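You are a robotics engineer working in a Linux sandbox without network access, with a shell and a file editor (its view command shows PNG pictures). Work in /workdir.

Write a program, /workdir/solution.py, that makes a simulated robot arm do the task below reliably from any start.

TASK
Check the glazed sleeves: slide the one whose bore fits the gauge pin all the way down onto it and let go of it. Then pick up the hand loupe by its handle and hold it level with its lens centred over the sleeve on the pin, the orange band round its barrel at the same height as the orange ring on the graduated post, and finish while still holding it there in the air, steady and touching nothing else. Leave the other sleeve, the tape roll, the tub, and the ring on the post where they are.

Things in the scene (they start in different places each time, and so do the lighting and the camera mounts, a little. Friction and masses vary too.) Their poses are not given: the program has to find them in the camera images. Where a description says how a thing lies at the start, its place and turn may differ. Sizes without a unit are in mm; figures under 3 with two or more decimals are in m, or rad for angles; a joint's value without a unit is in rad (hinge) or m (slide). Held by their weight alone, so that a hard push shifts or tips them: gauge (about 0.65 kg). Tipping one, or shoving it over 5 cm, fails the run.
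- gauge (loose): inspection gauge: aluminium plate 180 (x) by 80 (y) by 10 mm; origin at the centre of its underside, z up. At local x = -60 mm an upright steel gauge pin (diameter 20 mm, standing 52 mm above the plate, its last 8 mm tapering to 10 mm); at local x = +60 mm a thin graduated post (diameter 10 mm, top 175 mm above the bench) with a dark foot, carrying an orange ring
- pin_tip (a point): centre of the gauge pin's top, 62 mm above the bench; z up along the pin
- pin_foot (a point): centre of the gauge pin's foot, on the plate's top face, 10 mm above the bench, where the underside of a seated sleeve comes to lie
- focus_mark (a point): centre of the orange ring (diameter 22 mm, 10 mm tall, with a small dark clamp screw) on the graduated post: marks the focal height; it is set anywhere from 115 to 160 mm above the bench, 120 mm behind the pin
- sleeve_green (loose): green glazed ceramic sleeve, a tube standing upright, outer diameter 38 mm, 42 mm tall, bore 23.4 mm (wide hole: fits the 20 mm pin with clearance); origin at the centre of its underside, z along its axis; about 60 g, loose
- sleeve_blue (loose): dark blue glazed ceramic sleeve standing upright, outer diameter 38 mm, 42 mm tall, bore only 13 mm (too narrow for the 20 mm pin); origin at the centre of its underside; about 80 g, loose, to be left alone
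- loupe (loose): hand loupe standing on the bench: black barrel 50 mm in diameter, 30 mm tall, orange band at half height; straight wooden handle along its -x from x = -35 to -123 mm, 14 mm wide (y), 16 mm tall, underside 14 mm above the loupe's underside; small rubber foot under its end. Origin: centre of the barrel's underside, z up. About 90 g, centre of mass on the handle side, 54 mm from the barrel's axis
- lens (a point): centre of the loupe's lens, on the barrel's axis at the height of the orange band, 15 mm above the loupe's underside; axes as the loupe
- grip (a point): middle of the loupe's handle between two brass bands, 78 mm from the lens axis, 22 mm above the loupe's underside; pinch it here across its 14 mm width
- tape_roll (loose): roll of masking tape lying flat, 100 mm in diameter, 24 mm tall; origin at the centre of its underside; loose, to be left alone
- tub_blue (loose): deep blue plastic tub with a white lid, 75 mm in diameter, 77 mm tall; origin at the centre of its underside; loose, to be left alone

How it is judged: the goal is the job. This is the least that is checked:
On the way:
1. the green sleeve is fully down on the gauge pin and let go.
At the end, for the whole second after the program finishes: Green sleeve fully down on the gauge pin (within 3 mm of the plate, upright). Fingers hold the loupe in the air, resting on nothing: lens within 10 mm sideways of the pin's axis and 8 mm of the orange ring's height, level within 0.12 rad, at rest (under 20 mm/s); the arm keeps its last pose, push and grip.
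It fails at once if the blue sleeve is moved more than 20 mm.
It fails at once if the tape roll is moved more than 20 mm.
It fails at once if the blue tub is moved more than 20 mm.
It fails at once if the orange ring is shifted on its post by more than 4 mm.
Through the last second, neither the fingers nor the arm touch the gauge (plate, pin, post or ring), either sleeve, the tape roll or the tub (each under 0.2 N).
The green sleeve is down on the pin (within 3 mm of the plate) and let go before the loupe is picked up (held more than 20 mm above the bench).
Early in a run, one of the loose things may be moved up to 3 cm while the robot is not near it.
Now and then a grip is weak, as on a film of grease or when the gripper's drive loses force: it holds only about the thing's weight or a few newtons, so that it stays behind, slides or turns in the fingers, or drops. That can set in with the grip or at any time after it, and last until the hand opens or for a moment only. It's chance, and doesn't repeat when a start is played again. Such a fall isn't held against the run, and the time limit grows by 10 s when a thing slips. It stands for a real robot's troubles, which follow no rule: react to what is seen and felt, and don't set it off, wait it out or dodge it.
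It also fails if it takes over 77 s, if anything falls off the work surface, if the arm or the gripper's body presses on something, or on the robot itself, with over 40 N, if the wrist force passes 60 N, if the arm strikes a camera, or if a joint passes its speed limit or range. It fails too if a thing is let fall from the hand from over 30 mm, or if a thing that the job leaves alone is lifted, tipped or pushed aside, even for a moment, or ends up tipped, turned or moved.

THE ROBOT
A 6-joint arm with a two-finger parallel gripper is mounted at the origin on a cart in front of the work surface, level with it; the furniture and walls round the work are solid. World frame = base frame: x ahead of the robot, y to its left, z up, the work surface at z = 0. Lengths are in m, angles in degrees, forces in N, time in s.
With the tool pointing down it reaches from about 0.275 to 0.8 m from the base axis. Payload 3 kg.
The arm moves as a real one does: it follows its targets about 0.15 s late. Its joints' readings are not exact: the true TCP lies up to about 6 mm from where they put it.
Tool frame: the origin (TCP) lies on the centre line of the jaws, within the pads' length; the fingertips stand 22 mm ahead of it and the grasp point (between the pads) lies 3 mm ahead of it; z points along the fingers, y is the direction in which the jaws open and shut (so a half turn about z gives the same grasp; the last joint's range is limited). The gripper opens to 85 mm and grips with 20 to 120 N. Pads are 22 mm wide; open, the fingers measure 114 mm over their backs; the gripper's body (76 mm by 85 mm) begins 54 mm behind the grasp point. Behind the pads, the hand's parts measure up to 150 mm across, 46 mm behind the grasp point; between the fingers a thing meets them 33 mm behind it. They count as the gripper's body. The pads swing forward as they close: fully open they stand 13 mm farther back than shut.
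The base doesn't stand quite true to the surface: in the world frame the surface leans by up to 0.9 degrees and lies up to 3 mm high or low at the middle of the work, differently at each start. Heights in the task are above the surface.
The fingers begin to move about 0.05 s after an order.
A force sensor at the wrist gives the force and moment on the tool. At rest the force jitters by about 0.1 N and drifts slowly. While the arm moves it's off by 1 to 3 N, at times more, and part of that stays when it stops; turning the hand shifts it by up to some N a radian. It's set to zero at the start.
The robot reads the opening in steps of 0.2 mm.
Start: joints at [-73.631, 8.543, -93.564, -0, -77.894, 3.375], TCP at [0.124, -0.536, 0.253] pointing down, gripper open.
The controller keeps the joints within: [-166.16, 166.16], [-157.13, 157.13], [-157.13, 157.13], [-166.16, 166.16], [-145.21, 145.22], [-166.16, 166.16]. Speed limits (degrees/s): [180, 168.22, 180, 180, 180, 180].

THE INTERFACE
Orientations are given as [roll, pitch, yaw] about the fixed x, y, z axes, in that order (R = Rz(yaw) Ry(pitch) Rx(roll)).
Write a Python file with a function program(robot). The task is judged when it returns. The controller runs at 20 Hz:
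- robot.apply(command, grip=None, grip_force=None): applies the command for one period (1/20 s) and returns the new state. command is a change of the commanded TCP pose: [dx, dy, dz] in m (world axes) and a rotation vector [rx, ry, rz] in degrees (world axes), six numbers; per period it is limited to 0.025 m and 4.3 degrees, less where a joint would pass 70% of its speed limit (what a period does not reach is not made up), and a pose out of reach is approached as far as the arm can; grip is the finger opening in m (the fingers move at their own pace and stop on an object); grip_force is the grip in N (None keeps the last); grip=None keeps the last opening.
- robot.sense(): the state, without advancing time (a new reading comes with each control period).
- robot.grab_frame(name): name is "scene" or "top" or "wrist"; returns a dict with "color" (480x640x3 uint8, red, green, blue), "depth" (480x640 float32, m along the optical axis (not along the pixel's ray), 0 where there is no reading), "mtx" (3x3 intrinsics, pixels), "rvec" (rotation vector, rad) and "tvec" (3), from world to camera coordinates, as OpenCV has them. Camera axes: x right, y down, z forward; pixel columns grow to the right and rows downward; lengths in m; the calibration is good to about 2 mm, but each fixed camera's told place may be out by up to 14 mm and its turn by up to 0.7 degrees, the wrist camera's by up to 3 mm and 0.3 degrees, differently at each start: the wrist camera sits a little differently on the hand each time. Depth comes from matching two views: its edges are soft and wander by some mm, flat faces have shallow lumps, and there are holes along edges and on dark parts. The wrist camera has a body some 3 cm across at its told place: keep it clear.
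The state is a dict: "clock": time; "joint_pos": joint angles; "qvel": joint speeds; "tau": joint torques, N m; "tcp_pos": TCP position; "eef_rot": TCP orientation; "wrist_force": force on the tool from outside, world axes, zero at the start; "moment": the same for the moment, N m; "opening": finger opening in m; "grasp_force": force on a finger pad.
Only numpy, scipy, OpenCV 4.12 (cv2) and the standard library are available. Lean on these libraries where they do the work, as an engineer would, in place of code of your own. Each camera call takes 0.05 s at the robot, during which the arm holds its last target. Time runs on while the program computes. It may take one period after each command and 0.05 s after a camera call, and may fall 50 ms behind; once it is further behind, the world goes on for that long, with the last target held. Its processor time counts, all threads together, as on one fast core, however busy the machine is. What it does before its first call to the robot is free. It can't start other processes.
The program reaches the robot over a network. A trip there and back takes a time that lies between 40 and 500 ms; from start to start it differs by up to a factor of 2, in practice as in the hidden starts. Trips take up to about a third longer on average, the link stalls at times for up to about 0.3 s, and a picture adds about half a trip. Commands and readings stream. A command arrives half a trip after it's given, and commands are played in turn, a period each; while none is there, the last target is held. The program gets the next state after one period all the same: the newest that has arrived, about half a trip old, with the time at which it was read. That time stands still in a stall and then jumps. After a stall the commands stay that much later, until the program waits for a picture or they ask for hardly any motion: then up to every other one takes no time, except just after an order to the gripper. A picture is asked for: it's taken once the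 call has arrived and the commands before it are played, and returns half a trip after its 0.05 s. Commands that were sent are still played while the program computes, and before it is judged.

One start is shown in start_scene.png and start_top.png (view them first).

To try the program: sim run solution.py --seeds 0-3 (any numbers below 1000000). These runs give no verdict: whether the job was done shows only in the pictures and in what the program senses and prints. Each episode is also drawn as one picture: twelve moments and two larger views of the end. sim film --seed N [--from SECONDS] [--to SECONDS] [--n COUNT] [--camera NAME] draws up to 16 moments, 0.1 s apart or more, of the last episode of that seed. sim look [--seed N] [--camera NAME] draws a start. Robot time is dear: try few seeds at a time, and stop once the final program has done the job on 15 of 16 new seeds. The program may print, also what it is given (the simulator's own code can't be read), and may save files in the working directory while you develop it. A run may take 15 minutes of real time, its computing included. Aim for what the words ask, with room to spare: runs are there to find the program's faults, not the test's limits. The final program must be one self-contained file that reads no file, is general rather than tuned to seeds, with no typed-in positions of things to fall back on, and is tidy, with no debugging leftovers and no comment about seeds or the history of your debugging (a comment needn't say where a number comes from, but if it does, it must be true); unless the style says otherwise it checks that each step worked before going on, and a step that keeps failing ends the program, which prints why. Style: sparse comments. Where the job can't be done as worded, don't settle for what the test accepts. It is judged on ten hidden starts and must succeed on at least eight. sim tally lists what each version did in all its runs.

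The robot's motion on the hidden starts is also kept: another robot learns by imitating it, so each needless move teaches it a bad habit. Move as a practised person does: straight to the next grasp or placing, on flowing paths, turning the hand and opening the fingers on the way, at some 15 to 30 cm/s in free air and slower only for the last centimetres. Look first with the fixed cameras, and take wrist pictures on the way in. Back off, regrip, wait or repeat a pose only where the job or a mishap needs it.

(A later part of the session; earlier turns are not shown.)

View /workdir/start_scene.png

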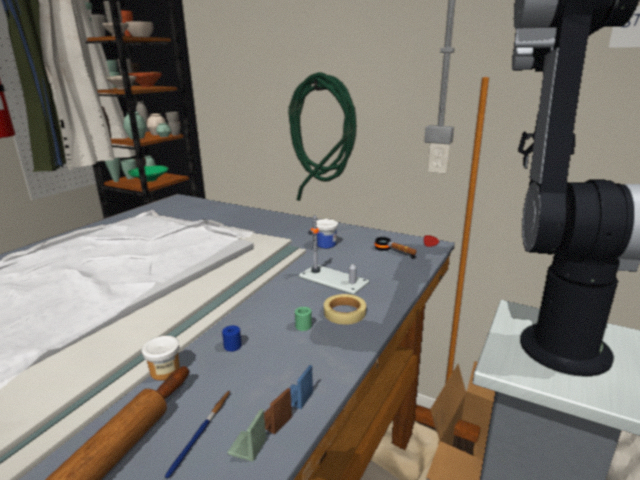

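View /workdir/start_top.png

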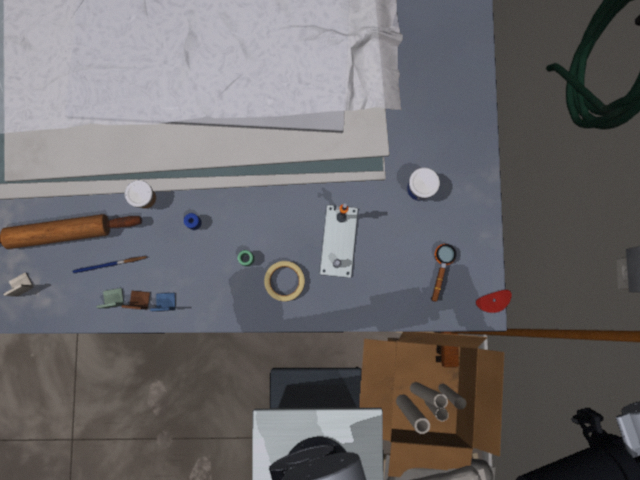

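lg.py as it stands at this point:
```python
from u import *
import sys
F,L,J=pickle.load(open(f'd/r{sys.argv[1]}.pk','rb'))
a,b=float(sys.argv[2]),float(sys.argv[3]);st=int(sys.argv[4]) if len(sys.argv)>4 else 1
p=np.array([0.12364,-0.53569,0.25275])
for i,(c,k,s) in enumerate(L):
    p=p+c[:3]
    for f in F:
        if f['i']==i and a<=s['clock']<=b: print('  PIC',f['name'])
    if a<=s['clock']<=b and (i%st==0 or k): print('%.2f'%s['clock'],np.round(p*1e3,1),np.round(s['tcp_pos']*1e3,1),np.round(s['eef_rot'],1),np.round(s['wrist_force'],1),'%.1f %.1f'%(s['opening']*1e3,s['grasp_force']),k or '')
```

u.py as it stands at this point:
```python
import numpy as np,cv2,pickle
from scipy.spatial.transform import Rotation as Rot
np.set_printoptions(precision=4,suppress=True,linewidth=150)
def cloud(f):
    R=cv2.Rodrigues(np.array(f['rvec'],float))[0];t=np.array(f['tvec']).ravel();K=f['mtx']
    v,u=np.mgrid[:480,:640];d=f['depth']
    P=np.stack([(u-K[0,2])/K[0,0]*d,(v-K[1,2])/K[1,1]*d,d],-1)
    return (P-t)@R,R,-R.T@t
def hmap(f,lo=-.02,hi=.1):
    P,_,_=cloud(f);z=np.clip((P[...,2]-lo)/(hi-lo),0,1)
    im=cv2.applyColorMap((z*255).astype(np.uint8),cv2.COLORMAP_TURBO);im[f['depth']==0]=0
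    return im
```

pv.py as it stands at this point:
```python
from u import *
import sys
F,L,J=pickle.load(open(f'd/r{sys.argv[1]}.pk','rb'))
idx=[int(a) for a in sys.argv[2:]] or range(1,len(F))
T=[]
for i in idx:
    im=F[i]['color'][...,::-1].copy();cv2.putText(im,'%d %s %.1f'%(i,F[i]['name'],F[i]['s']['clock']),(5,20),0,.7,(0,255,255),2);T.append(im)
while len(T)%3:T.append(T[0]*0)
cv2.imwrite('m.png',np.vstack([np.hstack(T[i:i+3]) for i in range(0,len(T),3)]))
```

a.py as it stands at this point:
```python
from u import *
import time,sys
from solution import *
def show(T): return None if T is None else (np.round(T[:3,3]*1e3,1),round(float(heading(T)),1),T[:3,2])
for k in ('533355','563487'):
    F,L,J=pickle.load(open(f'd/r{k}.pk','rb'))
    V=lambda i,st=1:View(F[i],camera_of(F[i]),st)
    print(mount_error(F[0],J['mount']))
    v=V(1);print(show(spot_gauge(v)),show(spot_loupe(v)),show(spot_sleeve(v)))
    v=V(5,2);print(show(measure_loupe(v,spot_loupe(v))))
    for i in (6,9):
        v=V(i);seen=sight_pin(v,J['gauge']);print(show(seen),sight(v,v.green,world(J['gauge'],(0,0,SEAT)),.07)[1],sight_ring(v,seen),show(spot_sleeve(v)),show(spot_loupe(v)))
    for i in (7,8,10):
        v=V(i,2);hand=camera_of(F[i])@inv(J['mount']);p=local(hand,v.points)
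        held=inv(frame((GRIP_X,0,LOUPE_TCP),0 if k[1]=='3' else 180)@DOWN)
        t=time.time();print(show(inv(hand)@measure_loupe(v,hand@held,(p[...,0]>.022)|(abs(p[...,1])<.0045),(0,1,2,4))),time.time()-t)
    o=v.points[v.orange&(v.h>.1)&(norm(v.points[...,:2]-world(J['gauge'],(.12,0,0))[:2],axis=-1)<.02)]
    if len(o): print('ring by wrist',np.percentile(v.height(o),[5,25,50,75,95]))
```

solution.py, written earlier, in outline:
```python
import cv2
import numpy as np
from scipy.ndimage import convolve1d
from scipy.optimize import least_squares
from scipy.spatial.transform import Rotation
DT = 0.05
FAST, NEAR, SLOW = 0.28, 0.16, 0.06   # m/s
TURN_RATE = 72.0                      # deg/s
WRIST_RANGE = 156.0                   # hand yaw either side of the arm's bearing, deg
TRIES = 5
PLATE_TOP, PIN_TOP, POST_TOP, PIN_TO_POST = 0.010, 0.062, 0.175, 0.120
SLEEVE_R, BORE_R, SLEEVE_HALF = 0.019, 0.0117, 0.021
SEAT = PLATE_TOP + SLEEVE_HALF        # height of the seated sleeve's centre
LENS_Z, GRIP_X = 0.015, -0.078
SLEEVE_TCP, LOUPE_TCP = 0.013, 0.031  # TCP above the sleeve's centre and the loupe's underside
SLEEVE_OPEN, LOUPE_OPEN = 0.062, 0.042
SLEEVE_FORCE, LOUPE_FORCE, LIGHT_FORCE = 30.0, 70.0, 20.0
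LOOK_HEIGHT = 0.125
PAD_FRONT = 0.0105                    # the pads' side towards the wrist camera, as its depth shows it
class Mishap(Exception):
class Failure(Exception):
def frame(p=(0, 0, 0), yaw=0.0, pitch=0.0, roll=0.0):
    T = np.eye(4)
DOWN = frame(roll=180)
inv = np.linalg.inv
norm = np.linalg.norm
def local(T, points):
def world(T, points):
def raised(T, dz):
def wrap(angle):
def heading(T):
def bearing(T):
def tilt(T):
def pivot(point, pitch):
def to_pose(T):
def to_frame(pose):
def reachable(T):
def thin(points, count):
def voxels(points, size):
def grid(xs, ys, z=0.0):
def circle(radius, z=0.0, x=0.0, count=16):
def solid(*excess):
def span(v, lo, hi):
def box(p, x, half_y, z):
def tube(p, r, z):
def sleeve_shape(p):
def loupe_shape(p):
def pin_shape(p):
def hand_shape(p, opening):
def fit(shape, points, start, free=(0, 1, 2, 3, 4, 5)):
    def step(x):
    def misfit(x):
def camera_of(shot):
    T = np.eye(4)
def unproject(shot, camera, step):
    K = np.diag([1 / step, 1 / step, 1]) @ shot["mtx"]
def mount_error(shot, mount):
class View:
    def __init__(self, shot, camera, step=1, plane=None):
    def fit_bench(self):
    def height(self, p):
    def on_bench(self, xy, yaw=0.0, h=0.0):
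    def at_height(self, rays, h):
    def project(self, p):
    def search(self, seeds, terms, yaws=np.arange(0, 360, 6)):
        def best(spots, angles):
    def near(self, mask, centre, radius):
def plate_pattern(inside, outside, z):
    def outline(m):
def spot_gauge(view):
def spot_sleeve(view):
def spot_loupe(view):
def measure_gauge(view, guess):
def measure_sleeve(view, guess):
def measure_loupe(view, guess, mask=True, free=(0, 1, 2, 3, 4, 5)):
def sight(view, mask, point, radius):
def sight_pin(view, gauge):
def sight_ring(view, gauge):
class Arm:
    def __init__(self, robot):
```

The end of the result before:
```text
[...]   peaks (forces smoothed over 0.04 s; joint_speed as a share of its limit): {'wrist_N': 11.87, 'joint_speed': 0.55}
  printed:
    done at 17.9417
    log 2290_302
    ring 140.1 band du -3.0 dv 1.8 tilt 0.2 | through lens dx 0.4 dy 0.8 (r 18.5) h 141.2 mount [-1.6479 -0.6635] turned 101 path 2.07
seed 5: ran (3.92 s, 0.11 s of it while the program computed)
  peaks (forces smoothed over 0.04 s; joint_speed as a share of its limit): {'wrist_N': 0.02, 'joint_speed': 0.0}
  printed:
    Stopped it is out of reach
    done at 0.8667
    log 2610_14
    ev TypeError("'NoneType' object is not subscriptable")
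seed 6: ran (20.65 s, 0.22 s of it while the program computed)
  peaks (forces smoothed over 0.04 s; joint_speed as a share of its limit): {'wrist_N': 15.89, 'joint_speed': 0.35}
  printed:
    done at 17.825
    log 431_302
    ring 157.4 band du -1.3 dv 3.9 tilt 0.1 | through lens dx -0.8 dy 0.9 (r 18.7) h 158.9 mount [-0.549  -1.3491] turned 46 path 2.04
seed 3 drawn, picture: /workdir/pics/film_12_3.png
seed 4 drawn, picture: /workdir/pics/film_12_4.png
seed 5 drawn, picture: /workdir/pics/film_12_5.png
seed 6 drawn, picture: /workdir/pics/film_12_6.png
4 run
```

```bash
cd /workdir; python3 lg.py 2574_505 13.5 33 3 | cut -c1-150;  python3 -c "
from u import *
F,L,J=pickle.load(open('d/r2610_14.pk','rb'));print(J['sleeve'],J['gauge'],J['loupe']);cv2.imwrite('m2.png',np.hstack([F[1]['color'][...,::-1],hmap(F[1])]))"; python3 pv.py 2574_505 5 7 8 10 11 12 14 15 16
```

View /workdir/m.png

View /workdir/m2.png

```text
13.52 [ 455.2 -229.8  102.9] [ 452.2 -249.6  128.1] [-179.8    0.5 -108.6] [-0.1 -0.2 -0.4] 46.3 0.0 
13.66 [ 457.3 -215.9   84.3] [ 452.3 -249.6  127. ] [-179.9    0.5 -108.8] [-0.2 -0.5  0.3] 42.1 0.0 
13.81 [ 458.4 -208.8   65.2] [ 454.7 -242.4  115.9] [-179.6    0.5 -108.8] [-0.6 -1.3  0.5] 42.1 0.0 
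13.97 [ 458.6 -207.8   47.2] [ 455.9 -225.4   95.8] [-179.8    0.6 -108.2] [-0.5  0.  -0.7] 42.1 0.0 
14.12 [ 458.6 -207.8   34.5] [ 458.  -213.3   77.1] [-179.8    0.7 -107.8] [-0.9  0.4 -0.2] 42.1 0.0 
14.26 [ 458.6 -207.8   27.7] [ 458.8 -208.6   59.2] [-179.8    0.7 -107.7] [-0.3  0.2 -0.7] 42.1 0.0 
14.41 [ 458.6 -207.8   25.9] [ 458.6 -208.    42.8] [-179.8    0.7 -107.7] [ 0.2 -0.2 -0.5] 42.1 0.0 
14.50 [ 458.6 -207.8   25.8] [ 458.4 -207.9   35.8] [-179.8    0.7 -107.7] [-0.1  0.2 -0.5] 42.1 0.0 {'grip': 0.0, 'grip_force': 70.0}
  PIC scene
15.01 [ 458.6 -207.8   25.8] [ 458.9 -208.1   26.8] [-179.7    0.7 -107.7] [ 0.1 -0.3 17.2] 12.3 71.9 
15.15 [ 458.6 -207.8   28.4] [ 458.9 -208.1   26.8] [-179.7    0.7 -107.7] [ 0.1 -0.2 15.8] 12.3 71.7 
15.30 [ 458.6 -207.8   42.5] [ 458.9 -208.1   26.8] [-179.7    0.7 -107.7] [ 0.1 -0.3 15.8] 12.3 71.7 
15.45 [ 458.6 -207.8   60. ] [ 458.9 -208.1   26.8] [-179.7    0.7 -107.7] [-0.  -0.2 15.7] 12.3 71.7 
15.62 [ 458.6 -207.8   65.7] [ 457.3 -207.5   29.5] [-180.     0.7 -107.7] [ 0.7  0.1 -1.8] 12.3 69.3 
  PIC wrist
16.18 [ 458.6 -207.8   65.8] [ 458.2 -207.6   65.7] [-179.8    0.8 -107.7] [-0.  -0.4 -1.5] 12.3 69.3 
16.34 [ 458.6 -207.8   65.8] [ 458.4 -207.7   65.9] [-179.8    0.8 -107.8] [-0.1 -0.2 -1.4] 12.3 69.3 {'grip_force': 20.0}
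16.48 [ 458.5 -208.    64. ] [ 458.5 -207.7   66.1] [-179.8    0.8 -107.8] [ 0.  -0.2 -1.2] 12.3 69.3 
16.63 [ 458.1 -208.7   58.4] [ 458.6 -207.7   66.1] [-179.8    0.8 -107.8] [-0.1 -0.2 -1.2] 12.3 69.3 
16.78 [ 457.7 -209.6   51. ] [ 458.6 -207.7   66.1] [-179.8    0.8 -107.8] [-0.1 -0.2 -1.4] 12.3 69.3 
16.93 [ 457.2 -210.5   43.5] [ 459.  -207.9   66.1] [-179.7    0.8 -107.8] [-0.6  0.6 -0.9] 12.3 69.3 
17.09 [ 456.8 -211.5   36.2] [ 461.8 -209.    60.3] [-179.3    0.7 -107.7] [ 0.1  0.4 -0.6] 12.3 69.3 
17.22 [ 456.5 -212.2   30.4] [ 461.9 -209.1   52.8] [-179.4    0.7 -107.5] [ 0.5 -0.2 -0.7] 12.3 69.3 
17.37 [ 456.3 -212.5   28.5] [ 459.2 -209.6   43. ] [-179.6    0.7 -107.5] [-0.1 -0.5 -1.4] 12.3 69.3 
17.53 [ 456.3 -212.5   28.4] [ 457.4 -211.5   34.5] [-179.7    0.7 -107.7] [-0.2 -0.4 -1.6] 12.3 69.3 
17.68 [ 456.3 -212.5   28.4] [ 456.6 -212.4   30.2] [-179.8    0.7 -107.7] [ 0.1 -0.5 -1.1] 12.3 69.3 
17.73 [ 456.3 -212.5   28.4] [ 456.5 -212.5   29.5] [-179.8    0.7 -107.7] [ 0.2  0.  -1.3] 12.3 69.3 {'grip': 0.062}
17.84 [ 456.3 -212.5   28.4] [ 456.5 -212.7   29.2] [-179.8    0.7 -107.7] [ 0.1  0.1 -1.1] 12.3 69.3 
17.96 [ 456.3 -212.5   28.4] [ 456.5 -212.8   29.1] [-179.7    0.7 -107.7] [ 0.1 -0.1 -0.9] 12.3 69.3 
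18.12 [ 456.3 -212.5   28.4] [ 456.5 -212.7   29.1] [-179.7    0.7 -107.7] [ 0.  -0.  -0.1] 29.4 0.0 
18.28 [ 456.3 -212.5   28.4] [ 456.5 -212.7   29.1] [-179.7    0.7 -107.7] [ 0.1 -0.  -0.1] 53.0 0.0 
18.43 [ 456.3 -212.5   31. ] [ 456.5 -212.7   29.1] [-179.7    0.7 -107.7] [ 0.2 -0.  -0.1] 62.0 0.0 
18.57 [ 456.3 -212.5   45.3] [ 456.5 -212.7   29.1] [-179.7    0.7 -107.7] [ 0.2 -0.  -0. ] 62.0 0.0 
18.73 [ 456.3 -212.4   68.4] [ 456.5 -212.7   29.1] [-179.7    0.7 -107.7] [ 0.3  0.1 -0.1] 62.0 0.0 
18.88 [ 457.7 -208.4   92.1] [ 455.2 -212.2   30.8] [-180.     0.7 -107.7] [ 0.2  0.1 -1.4] 62.0 0.0 
19.00 [ 463.3 -192.   111.6] [ 452.1 -210.9   42.4] [ 179.6    0.8 -107.7] [-0.1 -0.1 -0.6] 62.0 0.0 
19.18 [ 467.4 -180.3  119.6] [ 453.6 -211.3   72.9] [ 179.9    0.8 -107.7] [-0.4 -1.1 -0.3] 62.0 0.0 
  PIC wrist
19.77 [ 467.7 -179.3  120.1] [ 467.3 -179.5  120.1] [-179.8    0.7 -107.7] [ 0.2 -0.1 -0. ] 62.0 0.0 {'grip': 0.042}
19.91 [ 466.6 -182.4  115.5] [ 467.4 -179.4  120.3] [-179.8    0.7 -107.7] [ 0.1 -0.  -0.2] 62.0 0.0 
20.07 [ 463.2 -192.3  100.5] [ 467.6 -179.4  120.4] [-179.8    0.7 -107.7] [-0.   0.1 -0.3] 54.9 0.0 
20.22 [ 459.3 -203.6   81. ] [ 467.6 -179.4  120.4] [-179.8    0.7 -107.7] [-0.   0.  -0.2] 42.1 0.0 
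20.38 [ 457.6 -208.5   61.5] [ 470.5 -185.5  115.6] [-179.1    0.7 -107.3] [0.3 0.  0.7] 42.1 0.0 
20.52 [ 457.5 -208.9   44.2] [ 465.1 -197.1   95.9] [-179.4    0.7 -107.4] [-0.4 -0.8  0.2] 42.1 0.0 
20.67 [ 457.5 -208.9   32.6] [ 459.4 -205.9   75. ] [-179.7    0.6 -107.6] [-0.4 -1.  -0.2] 42.1 0.0 
20.80 [ 457.5 -208.9   26.7] [ 458.  -209.2   57.9] [-179.8    0.6 -107.6] [ 0.2 -0.6 -0.7] 42.1 0.0 
20.97 [ 457.5 -208.9   25.5] [ 457.3 -209.5   40.3] [-179.8    0.6 -107.6] [ 0.2  0.1 -0.7] 42.1 0.0 
21.07 [ 457.5 -208.9   25.5] [ 457.2 -209.5   33.3] [-179.8    0.6 -107.6] [-0.2 -0.3 -0.8] 42.1 0.0 {'grip': 0.0, 'grip_force': 70.0}
  PIC scene
21.55 [ 457.5 -208.9   25.5] [ 457.7 -209.8   26.6] [-179.8    0.6 -107.5] [ 0.2 -0.5 16.6] 12.3 71.7 
21.69 [ 457.5 -208.9   28.1] [ 457.7 -209.8   26.6] [-179.7    0.6 -107.5] [ 0.8 -0.3 15.8] 12.3 71.7 
21.85 [ 457.5 -208.9   42.2] [ 457.6 -209.7   26.4] [-179.8    0.6 -107.5] [ 0.2 -0.  -0.9] 13.2 36.9 
21.99 [ 457.5 -208.9   59.7] [ 457.6 -209.7   26.4] [-179.8    0.6 -107.5] [ 0.2  0.  -1. ] 13.2 34.3 
22.12 [ 457.5 -208.9   65.4] [ 456.3 -208.8   28. ] [ 180.     0.7 -107.6] [ 0.3 -0.7 -2.5] 13.2 34.2 
  PIC wrist
22.68 [ 457.5 -208.9   65.5] [ 457.  -208.8   65.4] [-179.8    0.7 -107.6] [-0.2 -0.4 -1.2] 13.2 33.2 
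22.86 [ 457.5 -208.9   65.5] [ 457.3 -208.9   65.7] [-179.8    0.7 -107.6] [ 0.2 -0.1 -1.4] 13.2 33.2 {'grip_force': 20.0}
23.01 [ 457.5 -208.8   63.7] [ 457.4 -209.    65.9] [-179.8    0.7 -107.6] [ 0.3 -0.2 -1.2] 13.2 33.2 
23.14 [ 457.7 -208.3   58. ] [ 457.5 -209.    65.9] [-179.8    0.7 -107.6] [ 0.2 -0.  -1.1] 13.2 33.2 
23.31 [ 457.9 -207.7   50.6] [ 457.5 -209.    65.9] [-179.8    0.7 -107.6] [ 0.2  0.  -1.2] 13.2 33.2 
23.47 [ 458.1 -207.2   43.1] [ 458.  -209.2   65.8] [-179.7    0.7 -107.7] [ 0.1  0.2 -0.8] 13.2 33.2 
23.61 [ 457.9 -207.7   35.9] [ 460.6 -210.3   60.6] [-179.3    0.7 -107.7] [ 0.4 -0.2 -1. ] 13.2 33.2 
23.76 [ 457.5 -209.1   30.6] [ 460.4 -210.2   51.6] [-179.4    0.7 -107.8] [ 0.6 -0.1 -1. ] 13.2 33.2 
23.92 [ 457.3 -209.6   29.1] [ 458.3 -209.5   41.6] [-179.7    0.7 -107.8] [ 0.1  0.4 -0.9] 13.2 33.2 
24.04 [ 457.3 -209.6   29.1] [ 457.9 -209.4   35.5] [-179.7    0.7 -107.9] [ 0.4 -0.1  0.8] 13.2 33.4 
24.20 [ 457.3 -209.6   29.1] [ 458.2 -209.5   31.3] [-179.7    0.7 -107.7] [-0.1 -0.7  3.2] 13.2 33.8 {'grip': 0.062}
24.36 [ 457.3 -209.6   29.1] [ 458.1 -209.3   30.1] [-179.7    0.7 -107.6] [-0.4 -1.1  4.1] 13.2 33.9 
24.52 [ 457.3 -209.6   29.1] [ 457.8 -209.    29.7] [-179.8    0.7 -107.7] [ 0.2 -0.1  0.2] 19.0 0.0 
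24.63 [ 457.3 -209.6   29.1] [ 457.4 -208.8   29.3] [-179.8    0.7 -107.6] [-0.  -0.1 -0.2] 36.4 0.0 
24.81 [ 457.3 -209.6   29.2] [ 457.4 -208.8   29.3] [-179.8    0.7 -107.6] [ 0. -0. -0.] 61.4 0.0 
24.94 [ 457.3 -209.6   34.9] [ 457.4 -208.8   29.3] [-179.8    0.7 -107.6] [ 0.2  0.  -0.3] 62.0 0.0 
25.12 [ 457.3 -209.6   53.2] [ 457.1 -209.4   29.3] [-179.8    0.7 -107.7] [ 0.   0.2 -0.3] 62.0 0.0 
25.27 [ 457.5 -209.2   77.1] [ 457.  -209.7   29.3] [-179.8    0.7 -107.7] [ 0.1  0.1 -0.2] 62.0 0.0 
25.41 [ 460.3 -200.9  100.3] [ 454.2 -208.6   34.9] [ 179.7    0.8 -107.7] [ 0.1  0.6 -1. ] 62.0 0.0 
25.56 [ 465.7 -185.1  116.2] [ 453.2 -208.1   56.4] [ 179.7    0.8 -107.7] [ 0.6  0.1 -0.2] 62.0 0.0 
25.72 [ 467.7 -179.3  120.2] [ 455.1 -208.4   83.1] [ 180.     0.8 -108. ] [-0.4 -1.1 -0. ] 62.0 0.0 
  PIC wrist
26.24 [ 467.7 -179.3  120.2] [ 467.5 -178.7  120. ] [-179.9    0.8 -107.8] [-0.2  0.2 -0.4] 62.0 0.0 {'grip': 0.042}
26.28 [ 467.6 -179.7  119.6] [ 467.4 -178.9  120.1] [-179.9    0.8 -107.8] [ 0.1  0.1 -0.4] 62.0 0.0 
26.44 [ 465.9 -184.9  111.5] [ 467.6 -179.3  120.4] [-179.8    0.7 -107.8] [-0.1  0.1 -0.5] 62.0 0.0 
26.57 [ 462.2 -196.3   93.9] [ 467.6 -179.4  120.4] [-179.8    0.7 -107.7] [ 0.  -0.  -0.4] 51.4 0.0 
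26.72 [ 459.1 -205.7   74.2] [ 467.6 -179.4  120.4] [-179.8    0.7 -107.7] [-0.2  0.1 -0.3] 42.1 0.0 
26.89 [ 458.2 -208.4   55. ] [ 470.4 -188.2  112. ] [-179.     0.6 -107.2] [1.2 0.  0.5] 42.1 0.0 
27.02 [ 458.2 -208.4   39.4] [ 464.3 -198.7   91.6] [-179.4    0.6 -107.3] [ 0.1 -1.  -0.7] 42.1 0.0 
27.18 [ 458.2 -208.4   29.9] [ 459.4 -207.    68.3] [-179.7    0.6 -107.4] [-0.5 -0.6 -1.1] 42.1 0.0 
27.35 [ 458.2 -208.4   26. ] [ 458.3 -208.9   49.5] [-179.8    0.6 -107.4] [-0.4  0.3 -0.1] 42.1 0.0 
27.50 [ 458.2 -208.4   25.5] [ 458.2 -209.    36.4] [-179.8    0.6 -107.3] [ 0.1 -0.1 -1.1] 42.1 0.0 
27.54 [ 458.2 -208.4   25.5] [ 458.1 -208.9   33.7] [-179.8    0.6 -107.3] [ 0.1 -0.1 -1.4] 42.1 0.0 {'grip': 0.0, 'grip_force': 70.0}
  PIC scene
28.07 [ 458.2 -208.4   25.7] [ 458.5 -209.2   26.6] [-179.7    0.6 -107.3] [ 0.7 -0.2 15.8] 12.3 71.7 
28.23 [ 458.2 -208.4   31.3] [ 458.5 -209.2   26.6] [-179.7    0.6 -107.3] [ 0.5 -0.4 15.7] 12.3 71.7 
28.38 [ 458.2 -208.4   48.8] [ 458.5 -209.2   26.6] [-179.7    0.6 -107.3] [ 0.4 -0.3 15.8] 12.3 71.7 
28.52 [ 458.2 -208.4   62.9] [ 458.5 -209.2   26.6] [-179.7    0.6 -107.3] [ 0.5 -0.3 15.9] 12.3 71.7 
28.68 [ 458.2 -208.4   65.5] [ 456.  -208.2   31.1] [ 179.9    0.6 -107.3] [-0.4  0.  -2.7] 12.3 69.3 
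  PIC wrist
29.27 [ 458.2 -205.3   68.7] [ 457.8 -208.7   65.5] [-179.8    0.6 -107.3] [-0.  -0.1 -1. ] 12.3 69.3 
29.40 [ 457.9 -187.2   85.6] [ 458.  -208.7   65.8] [-179.8    0.6 -107.3] [-0.   0.1 -0.9] 12.3 69.3 
29.55 [ 457.5 -155.1  109.8] [ 457.8 -208.7   66.6] [-179.8    0.6 -107.5] [-0.1 -0.1 -1.8] 12.3 69.3 
29.68 [ 457.1 -117.6  127. ] [ 459.2 -204.6   75.6] [-179.6    0.6 -107.9] [ 0.6 -1.1 -2.2] 12.3 69.3 
29.86 [456.6 -80.1 133.2] [ 460.4 -177.2   99.4] [-179.4    0.7 -107.9] [ 0.7 -1.2 -1.6] 12.3 69.3 
30.02 [456.3 -59.7 132.8] [ 460.7 -140.9  121.8] [-179.4    0.7 -107.9] [-0.1  0.2  0.2] 12.3 69.3 
30.17 [456.3 -56.9 132.4] [ 460.7 -104.8  134.1] [-179.3    0.8 -108. ] [ 0.8 -0.3  0.4] 12.3 69.3 
  PIC scene
  PIC wrist
31.13 [455.9 -56.2 132.4] [456.2 -57.1 133.7] [-179.8    0.2 -107.4] [ 0.2 -0.1 -0.8] 12.3 69.3 
31.28 [454.6 -54.  132.5] [456.2 -57.1 133.7] [-179.8    0.2 -107.4] [-0.  -0.  -0.9] 12.3 69.3 
31.44 [453.9 -52.9 132.5] [455.9 -56.9 133.4] [-179.8    0.2 -107.4] [ 0.4 -0.2 -0.9] 12.3 69.3 
  PIC wrist
31.97 [453.9 -52.8 132.5] [453.9 -53.3 132.6] [-179.9    0.2 -107.3] [ 0.2 -0.1 -1.3] 12.3 69.3 
32.15 [453.9 -52.8 132.5] [454.  -53.3 133. ] [-179.8    0.2 -107.3] [-0.   0.1 -1.2] 12.3 69.3 
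32.29 [453.9 -52.8 132.5] [454.  -53.3 133. ] [-179.8    0.2 -107.3] [-0.   0.1 -1.2] 12.3 69.3 
32.45 [453.9 -52.8 132.5] [454.  -53.3 133.1] [-179.8    0.2 -107.3] [ 0.2 -0.1 -1.2] 12.3 69.3 
32.59 [453.9 -52.8 132.5] [454.  -53.3 133.1] [-179.8    0.2 -107.3] [-0.  -0.1 -1.3] 12.3 69.3 
[[ 1.     -0.0001 -0.0069  0.8928]
 [ 0.      0.9999 -0.0114 -0.6259]
 [ 0.0069  0.0114  0.9999  0.086 ]
 [ 0.      0.      0.      1.    ]] [[ 0.9711  0.2385 -0.0069  0.4515]
 [-0.2385  0.9711 -0.0114  0.0595]
 [ 0.004   0.0127  0.9999 -0.0066]
 [ 0.      0.      0.      1.    ]] [[ 0.3486  0.9372 -0.0069  0.4729]
 [-0.9372  0.3485 -0.0114 -0.3017]
 [-0.0083  0.0104  0.9999 -0.0105]
 [ 0.      0.      0.      1.    ]]
```

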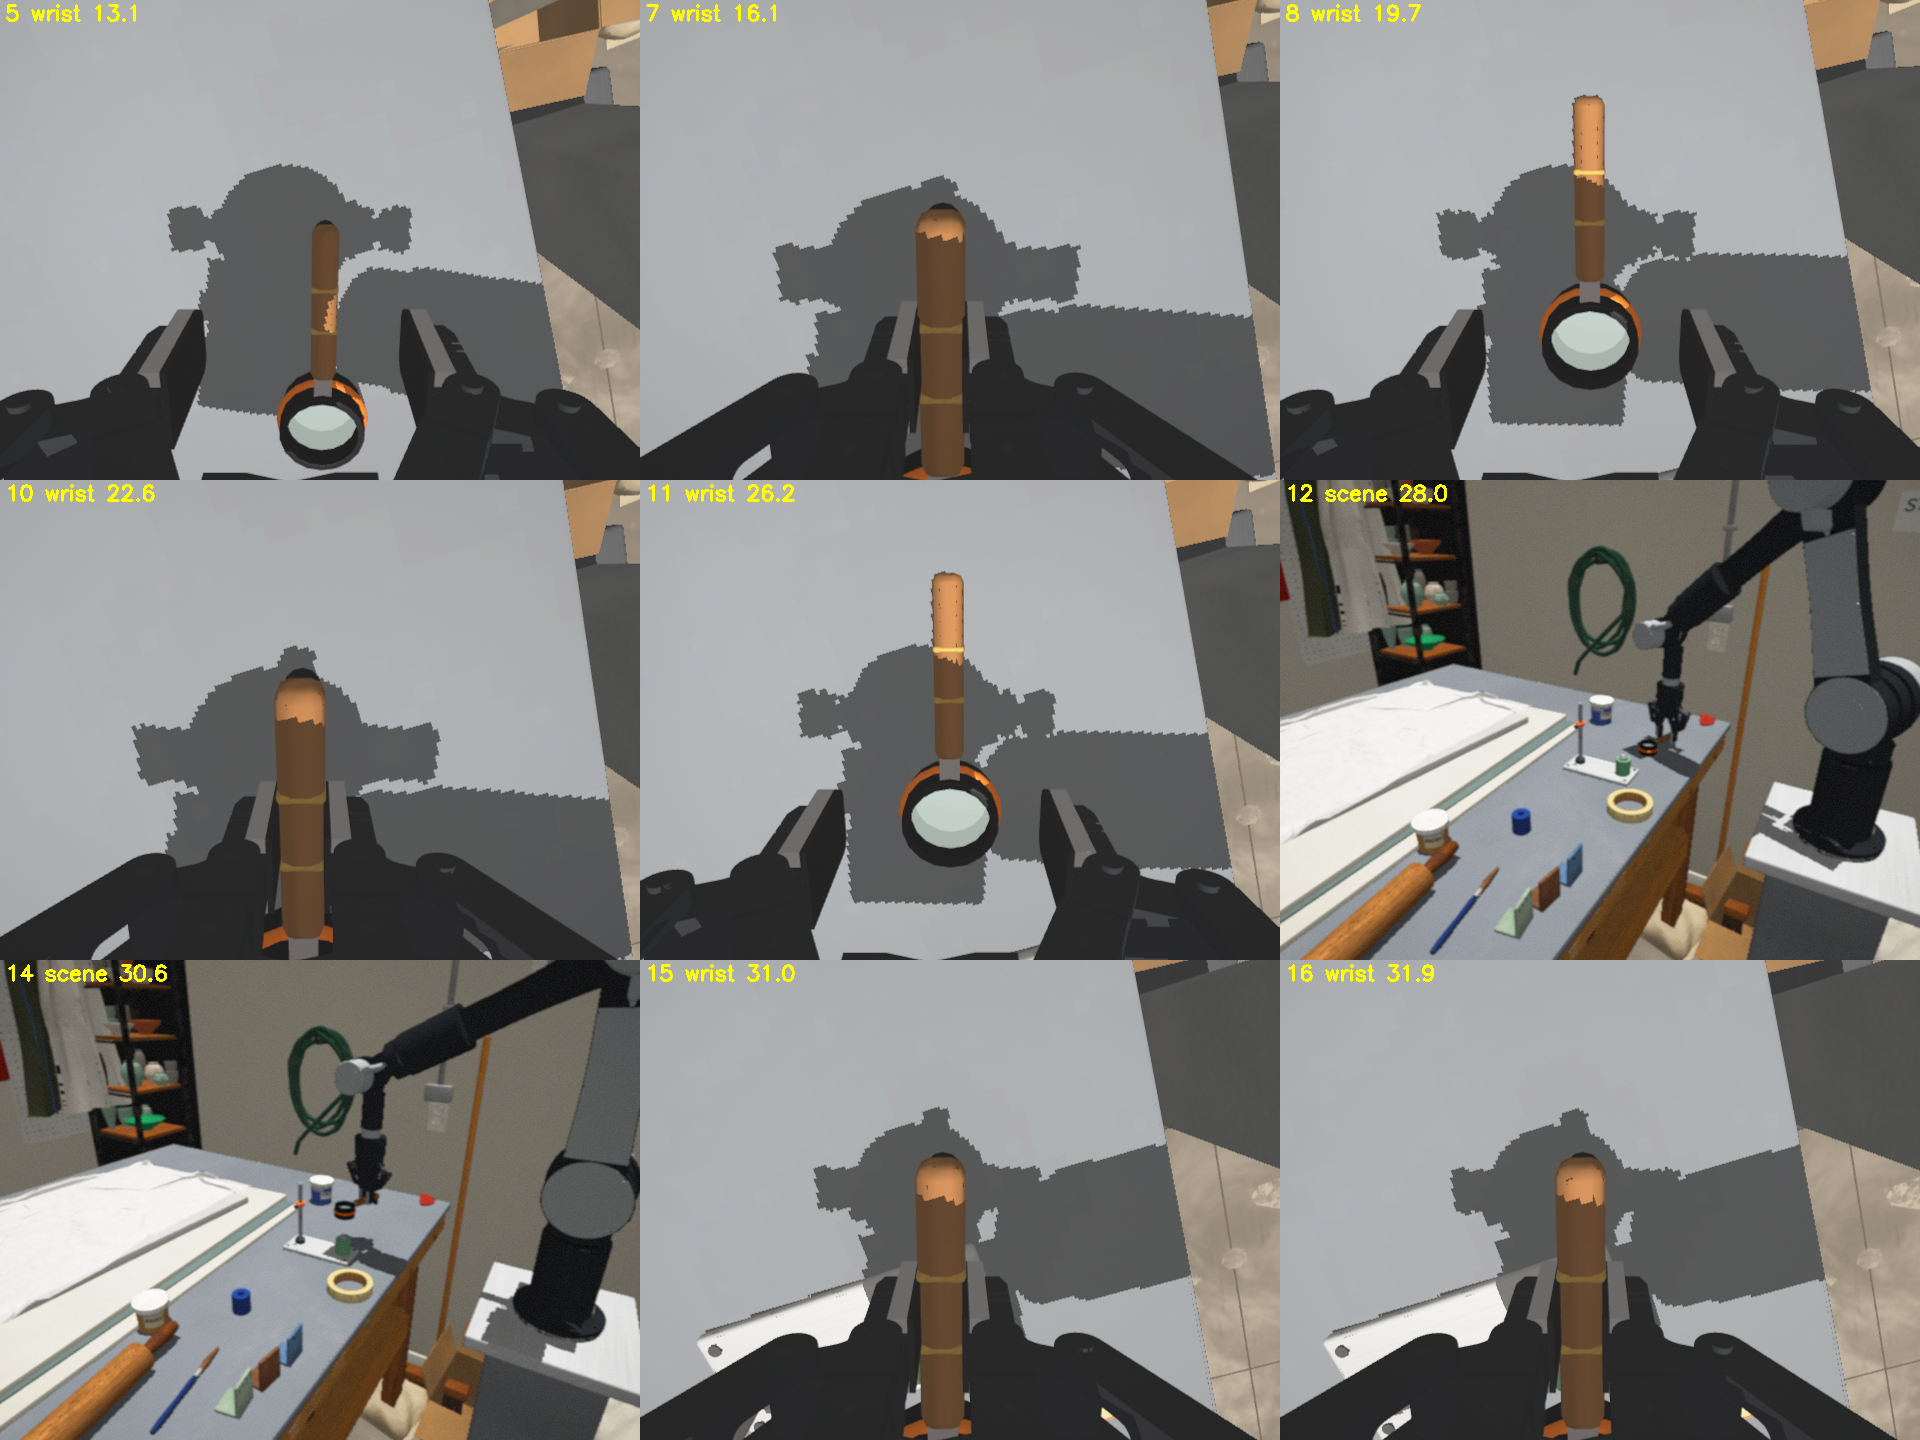

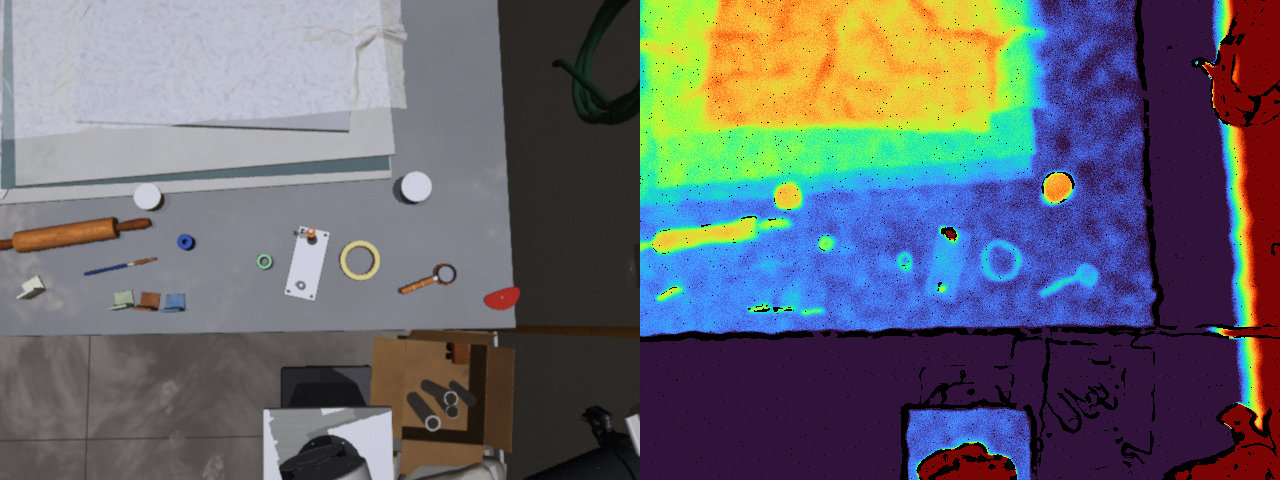

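```bash
cd /workdir; cat > a.py <<'E'
from u import *
import time,sys
from solution import *
def show(T): return None if T is None else (np.round(T[:3,3]*1e3,1),round(float(heading(T)),1),T[:3,2])
F,L,J=pickle.load(open(f'd/r2574_505.pk','rb'))
def W(F,J,i):
    hand=camera_of(F[i])@inv(J['told_mount']);v=View(F[i],hand@J['mount'],2);v.hand=hand;return v
for i in (5,8,11):
    v=W(F,J,i);g=spot_loupe(v);print(show(g),show(measure_loupe(v,g)))
for i in (7,10,13,15,16):
    v=W(F,J,i);hand=v.hand;p=local(hand,v.points)
    held=inv(frame((GRIP_X,0,LOUPE_TCP),180)@DOWN)
    T=inv(hand)@measure_loupe(v,hand@held,(p[...,0]>.022)|(abs(p[...,1])<.0045),(0,1,2,4));print(show(T),world(T,(GRIP_X,0,.022))*1e3)
rows=[]
for k,idx in (('2574_505',(6,9,12,14,17)),('431_302',(6,9)),('2290_302',(6,9))):
  F,L,J=pickle.load(open(f'd/r{k}.pk','rb'));pl=None
  for i in idx:
    v=View(F[i],camera_of(F[i]),1,pl);pl=v.plane;seen=sight_pin(v,J['gauge']);print(k,i,show(seen),sight(v,v.green,world(J['gauge'],(0,0,SEAT)),.07)[1],sight_ring(v,seen))
    col=[]
    for pt,m in ((world(seen,(0,0,SEAT)),v.green),(world(seen,(.12,0,J['ring'])),v.orange)):
        u,w=np.round(v.project(pt)).astype(int);im=F[i]['color'][w-15:w+15,u-15:u+15,::-1].copy();im2=im.copy();im2[m[w-15:w+15,u-15:u+15]]=(255,0,255);col+=[im,im2]
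    rows.append(np.vstack(col))
cv2.imwrite('m.png',cv2.resize(np.hstack(rows),None,fx=6,fy=6,interpolation=0))
E
python3 a.py
```

View /workdir/m.png

```text
(array([ 483.4, -134.5,   -4.1]), 70.8, array([-0.0081, -0.0117,  0.9999])) (array([ 482.6, -133.2,   -4.3]), 72.3, array([ 0.0043, -0.0181,  0.9998]))
(array([ 479.8, -137.2,   -4.5]), 72.6, array([-0.0073, -0.011 ,  0.9999])) (array([ 481.3, -134.2,   -4.7]), 72.4, array([-0.0087, -0.0117,  0.9999]))
(array([ 479.6, -136.5,   -4.6]), 72.6, array([-0.0079, -0.0104,  0.9999])) (array([ 481.8, -133.7,   -4.6]), 72.6, array([-0.0139, -0.0115,  0.9998]))
(array([-83.2,  -0.7,  32.4]), 180.0, array([ 0.0036,  0.    , -1.    ])) [-5.1167 -0.7116 10.646 ]
(array([-77. ,  -0.6,  39.8]), 180.0, array([-0.0831,  0.    , -0.9965])) [-1.0688 -0.6246 11.3893]
(array([-79.6,  -0. ,  32. ]), 180.0, array([ 0.005,  0.   , -1.   ])) [-1.4516 -0.0471 10.4386]
(array([-79.3,  -0.7,  32.2]), 180.0, array([ 0.0038,  0.    , -1.    ])) [-1.2464 -0.683  10.467 ]
(array([-79.4,  -0.5,  32. ]), 180.0, array([ 0.0049,  0.    , -1.    ])) [-1.3263 -0.5099 10.4223]
2574_505 6 (array([491.1,  18.5,  -3.3]), 3.0, array([-0.0204,  0.0006,  0.9998])) 0.0014706824679278404 0.11977179841269046
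2574_505 9 (array([491.1,  18.4,  -3.3]), 3.0, array([-0.0204,  0.0006,  0.9998])) 0.0014737400198362143 0.11909993194818254
2574_505 12 (array([491.1,  18.5,  -3.3]), 3.0, array([-0.0204,  0.0006,  0.9998])) 0.001479855123652962 0.11966878808265038
2574_505 14 (array([489.2,  22.2,  -3.3]), 3.0, array([-0.0204,  0.0006,  0.9998])) 0.0016082723038046655 0.12159513590517143
2574_505 17 (array([488.1,  22.6,  -3.4]), 3.0, array([-0.0204,  0.0006,  0.9998])) 0.0015226608503701965 0.12199923302819778
431_302 6 (array([558.4,   2.3,   9.2]), -4.8, array([ 0.0027, -0.0028,  1.    ])) 0.0014596814976267358 0.1573775575650001
431_302 9 (array([557.9,   3.6,   9.2]), -4.8, array([ 0.0027, -0.0028,  1.    ])) 0.001394882552638633 0.1576277686976912
2290_302 6 (array([511.5,  70.9,   7. ]), -14.4, array([0.0142, 0.0026, 0.9999])) 0.001446667884995871 0.14014556269613498
2290_302 9 (array([507.8,  77.6,   7. ]), -14.4, array([0.0142, 0.0026, 0.9999])) 0.0012468189194397405 0.14357854348158827
```

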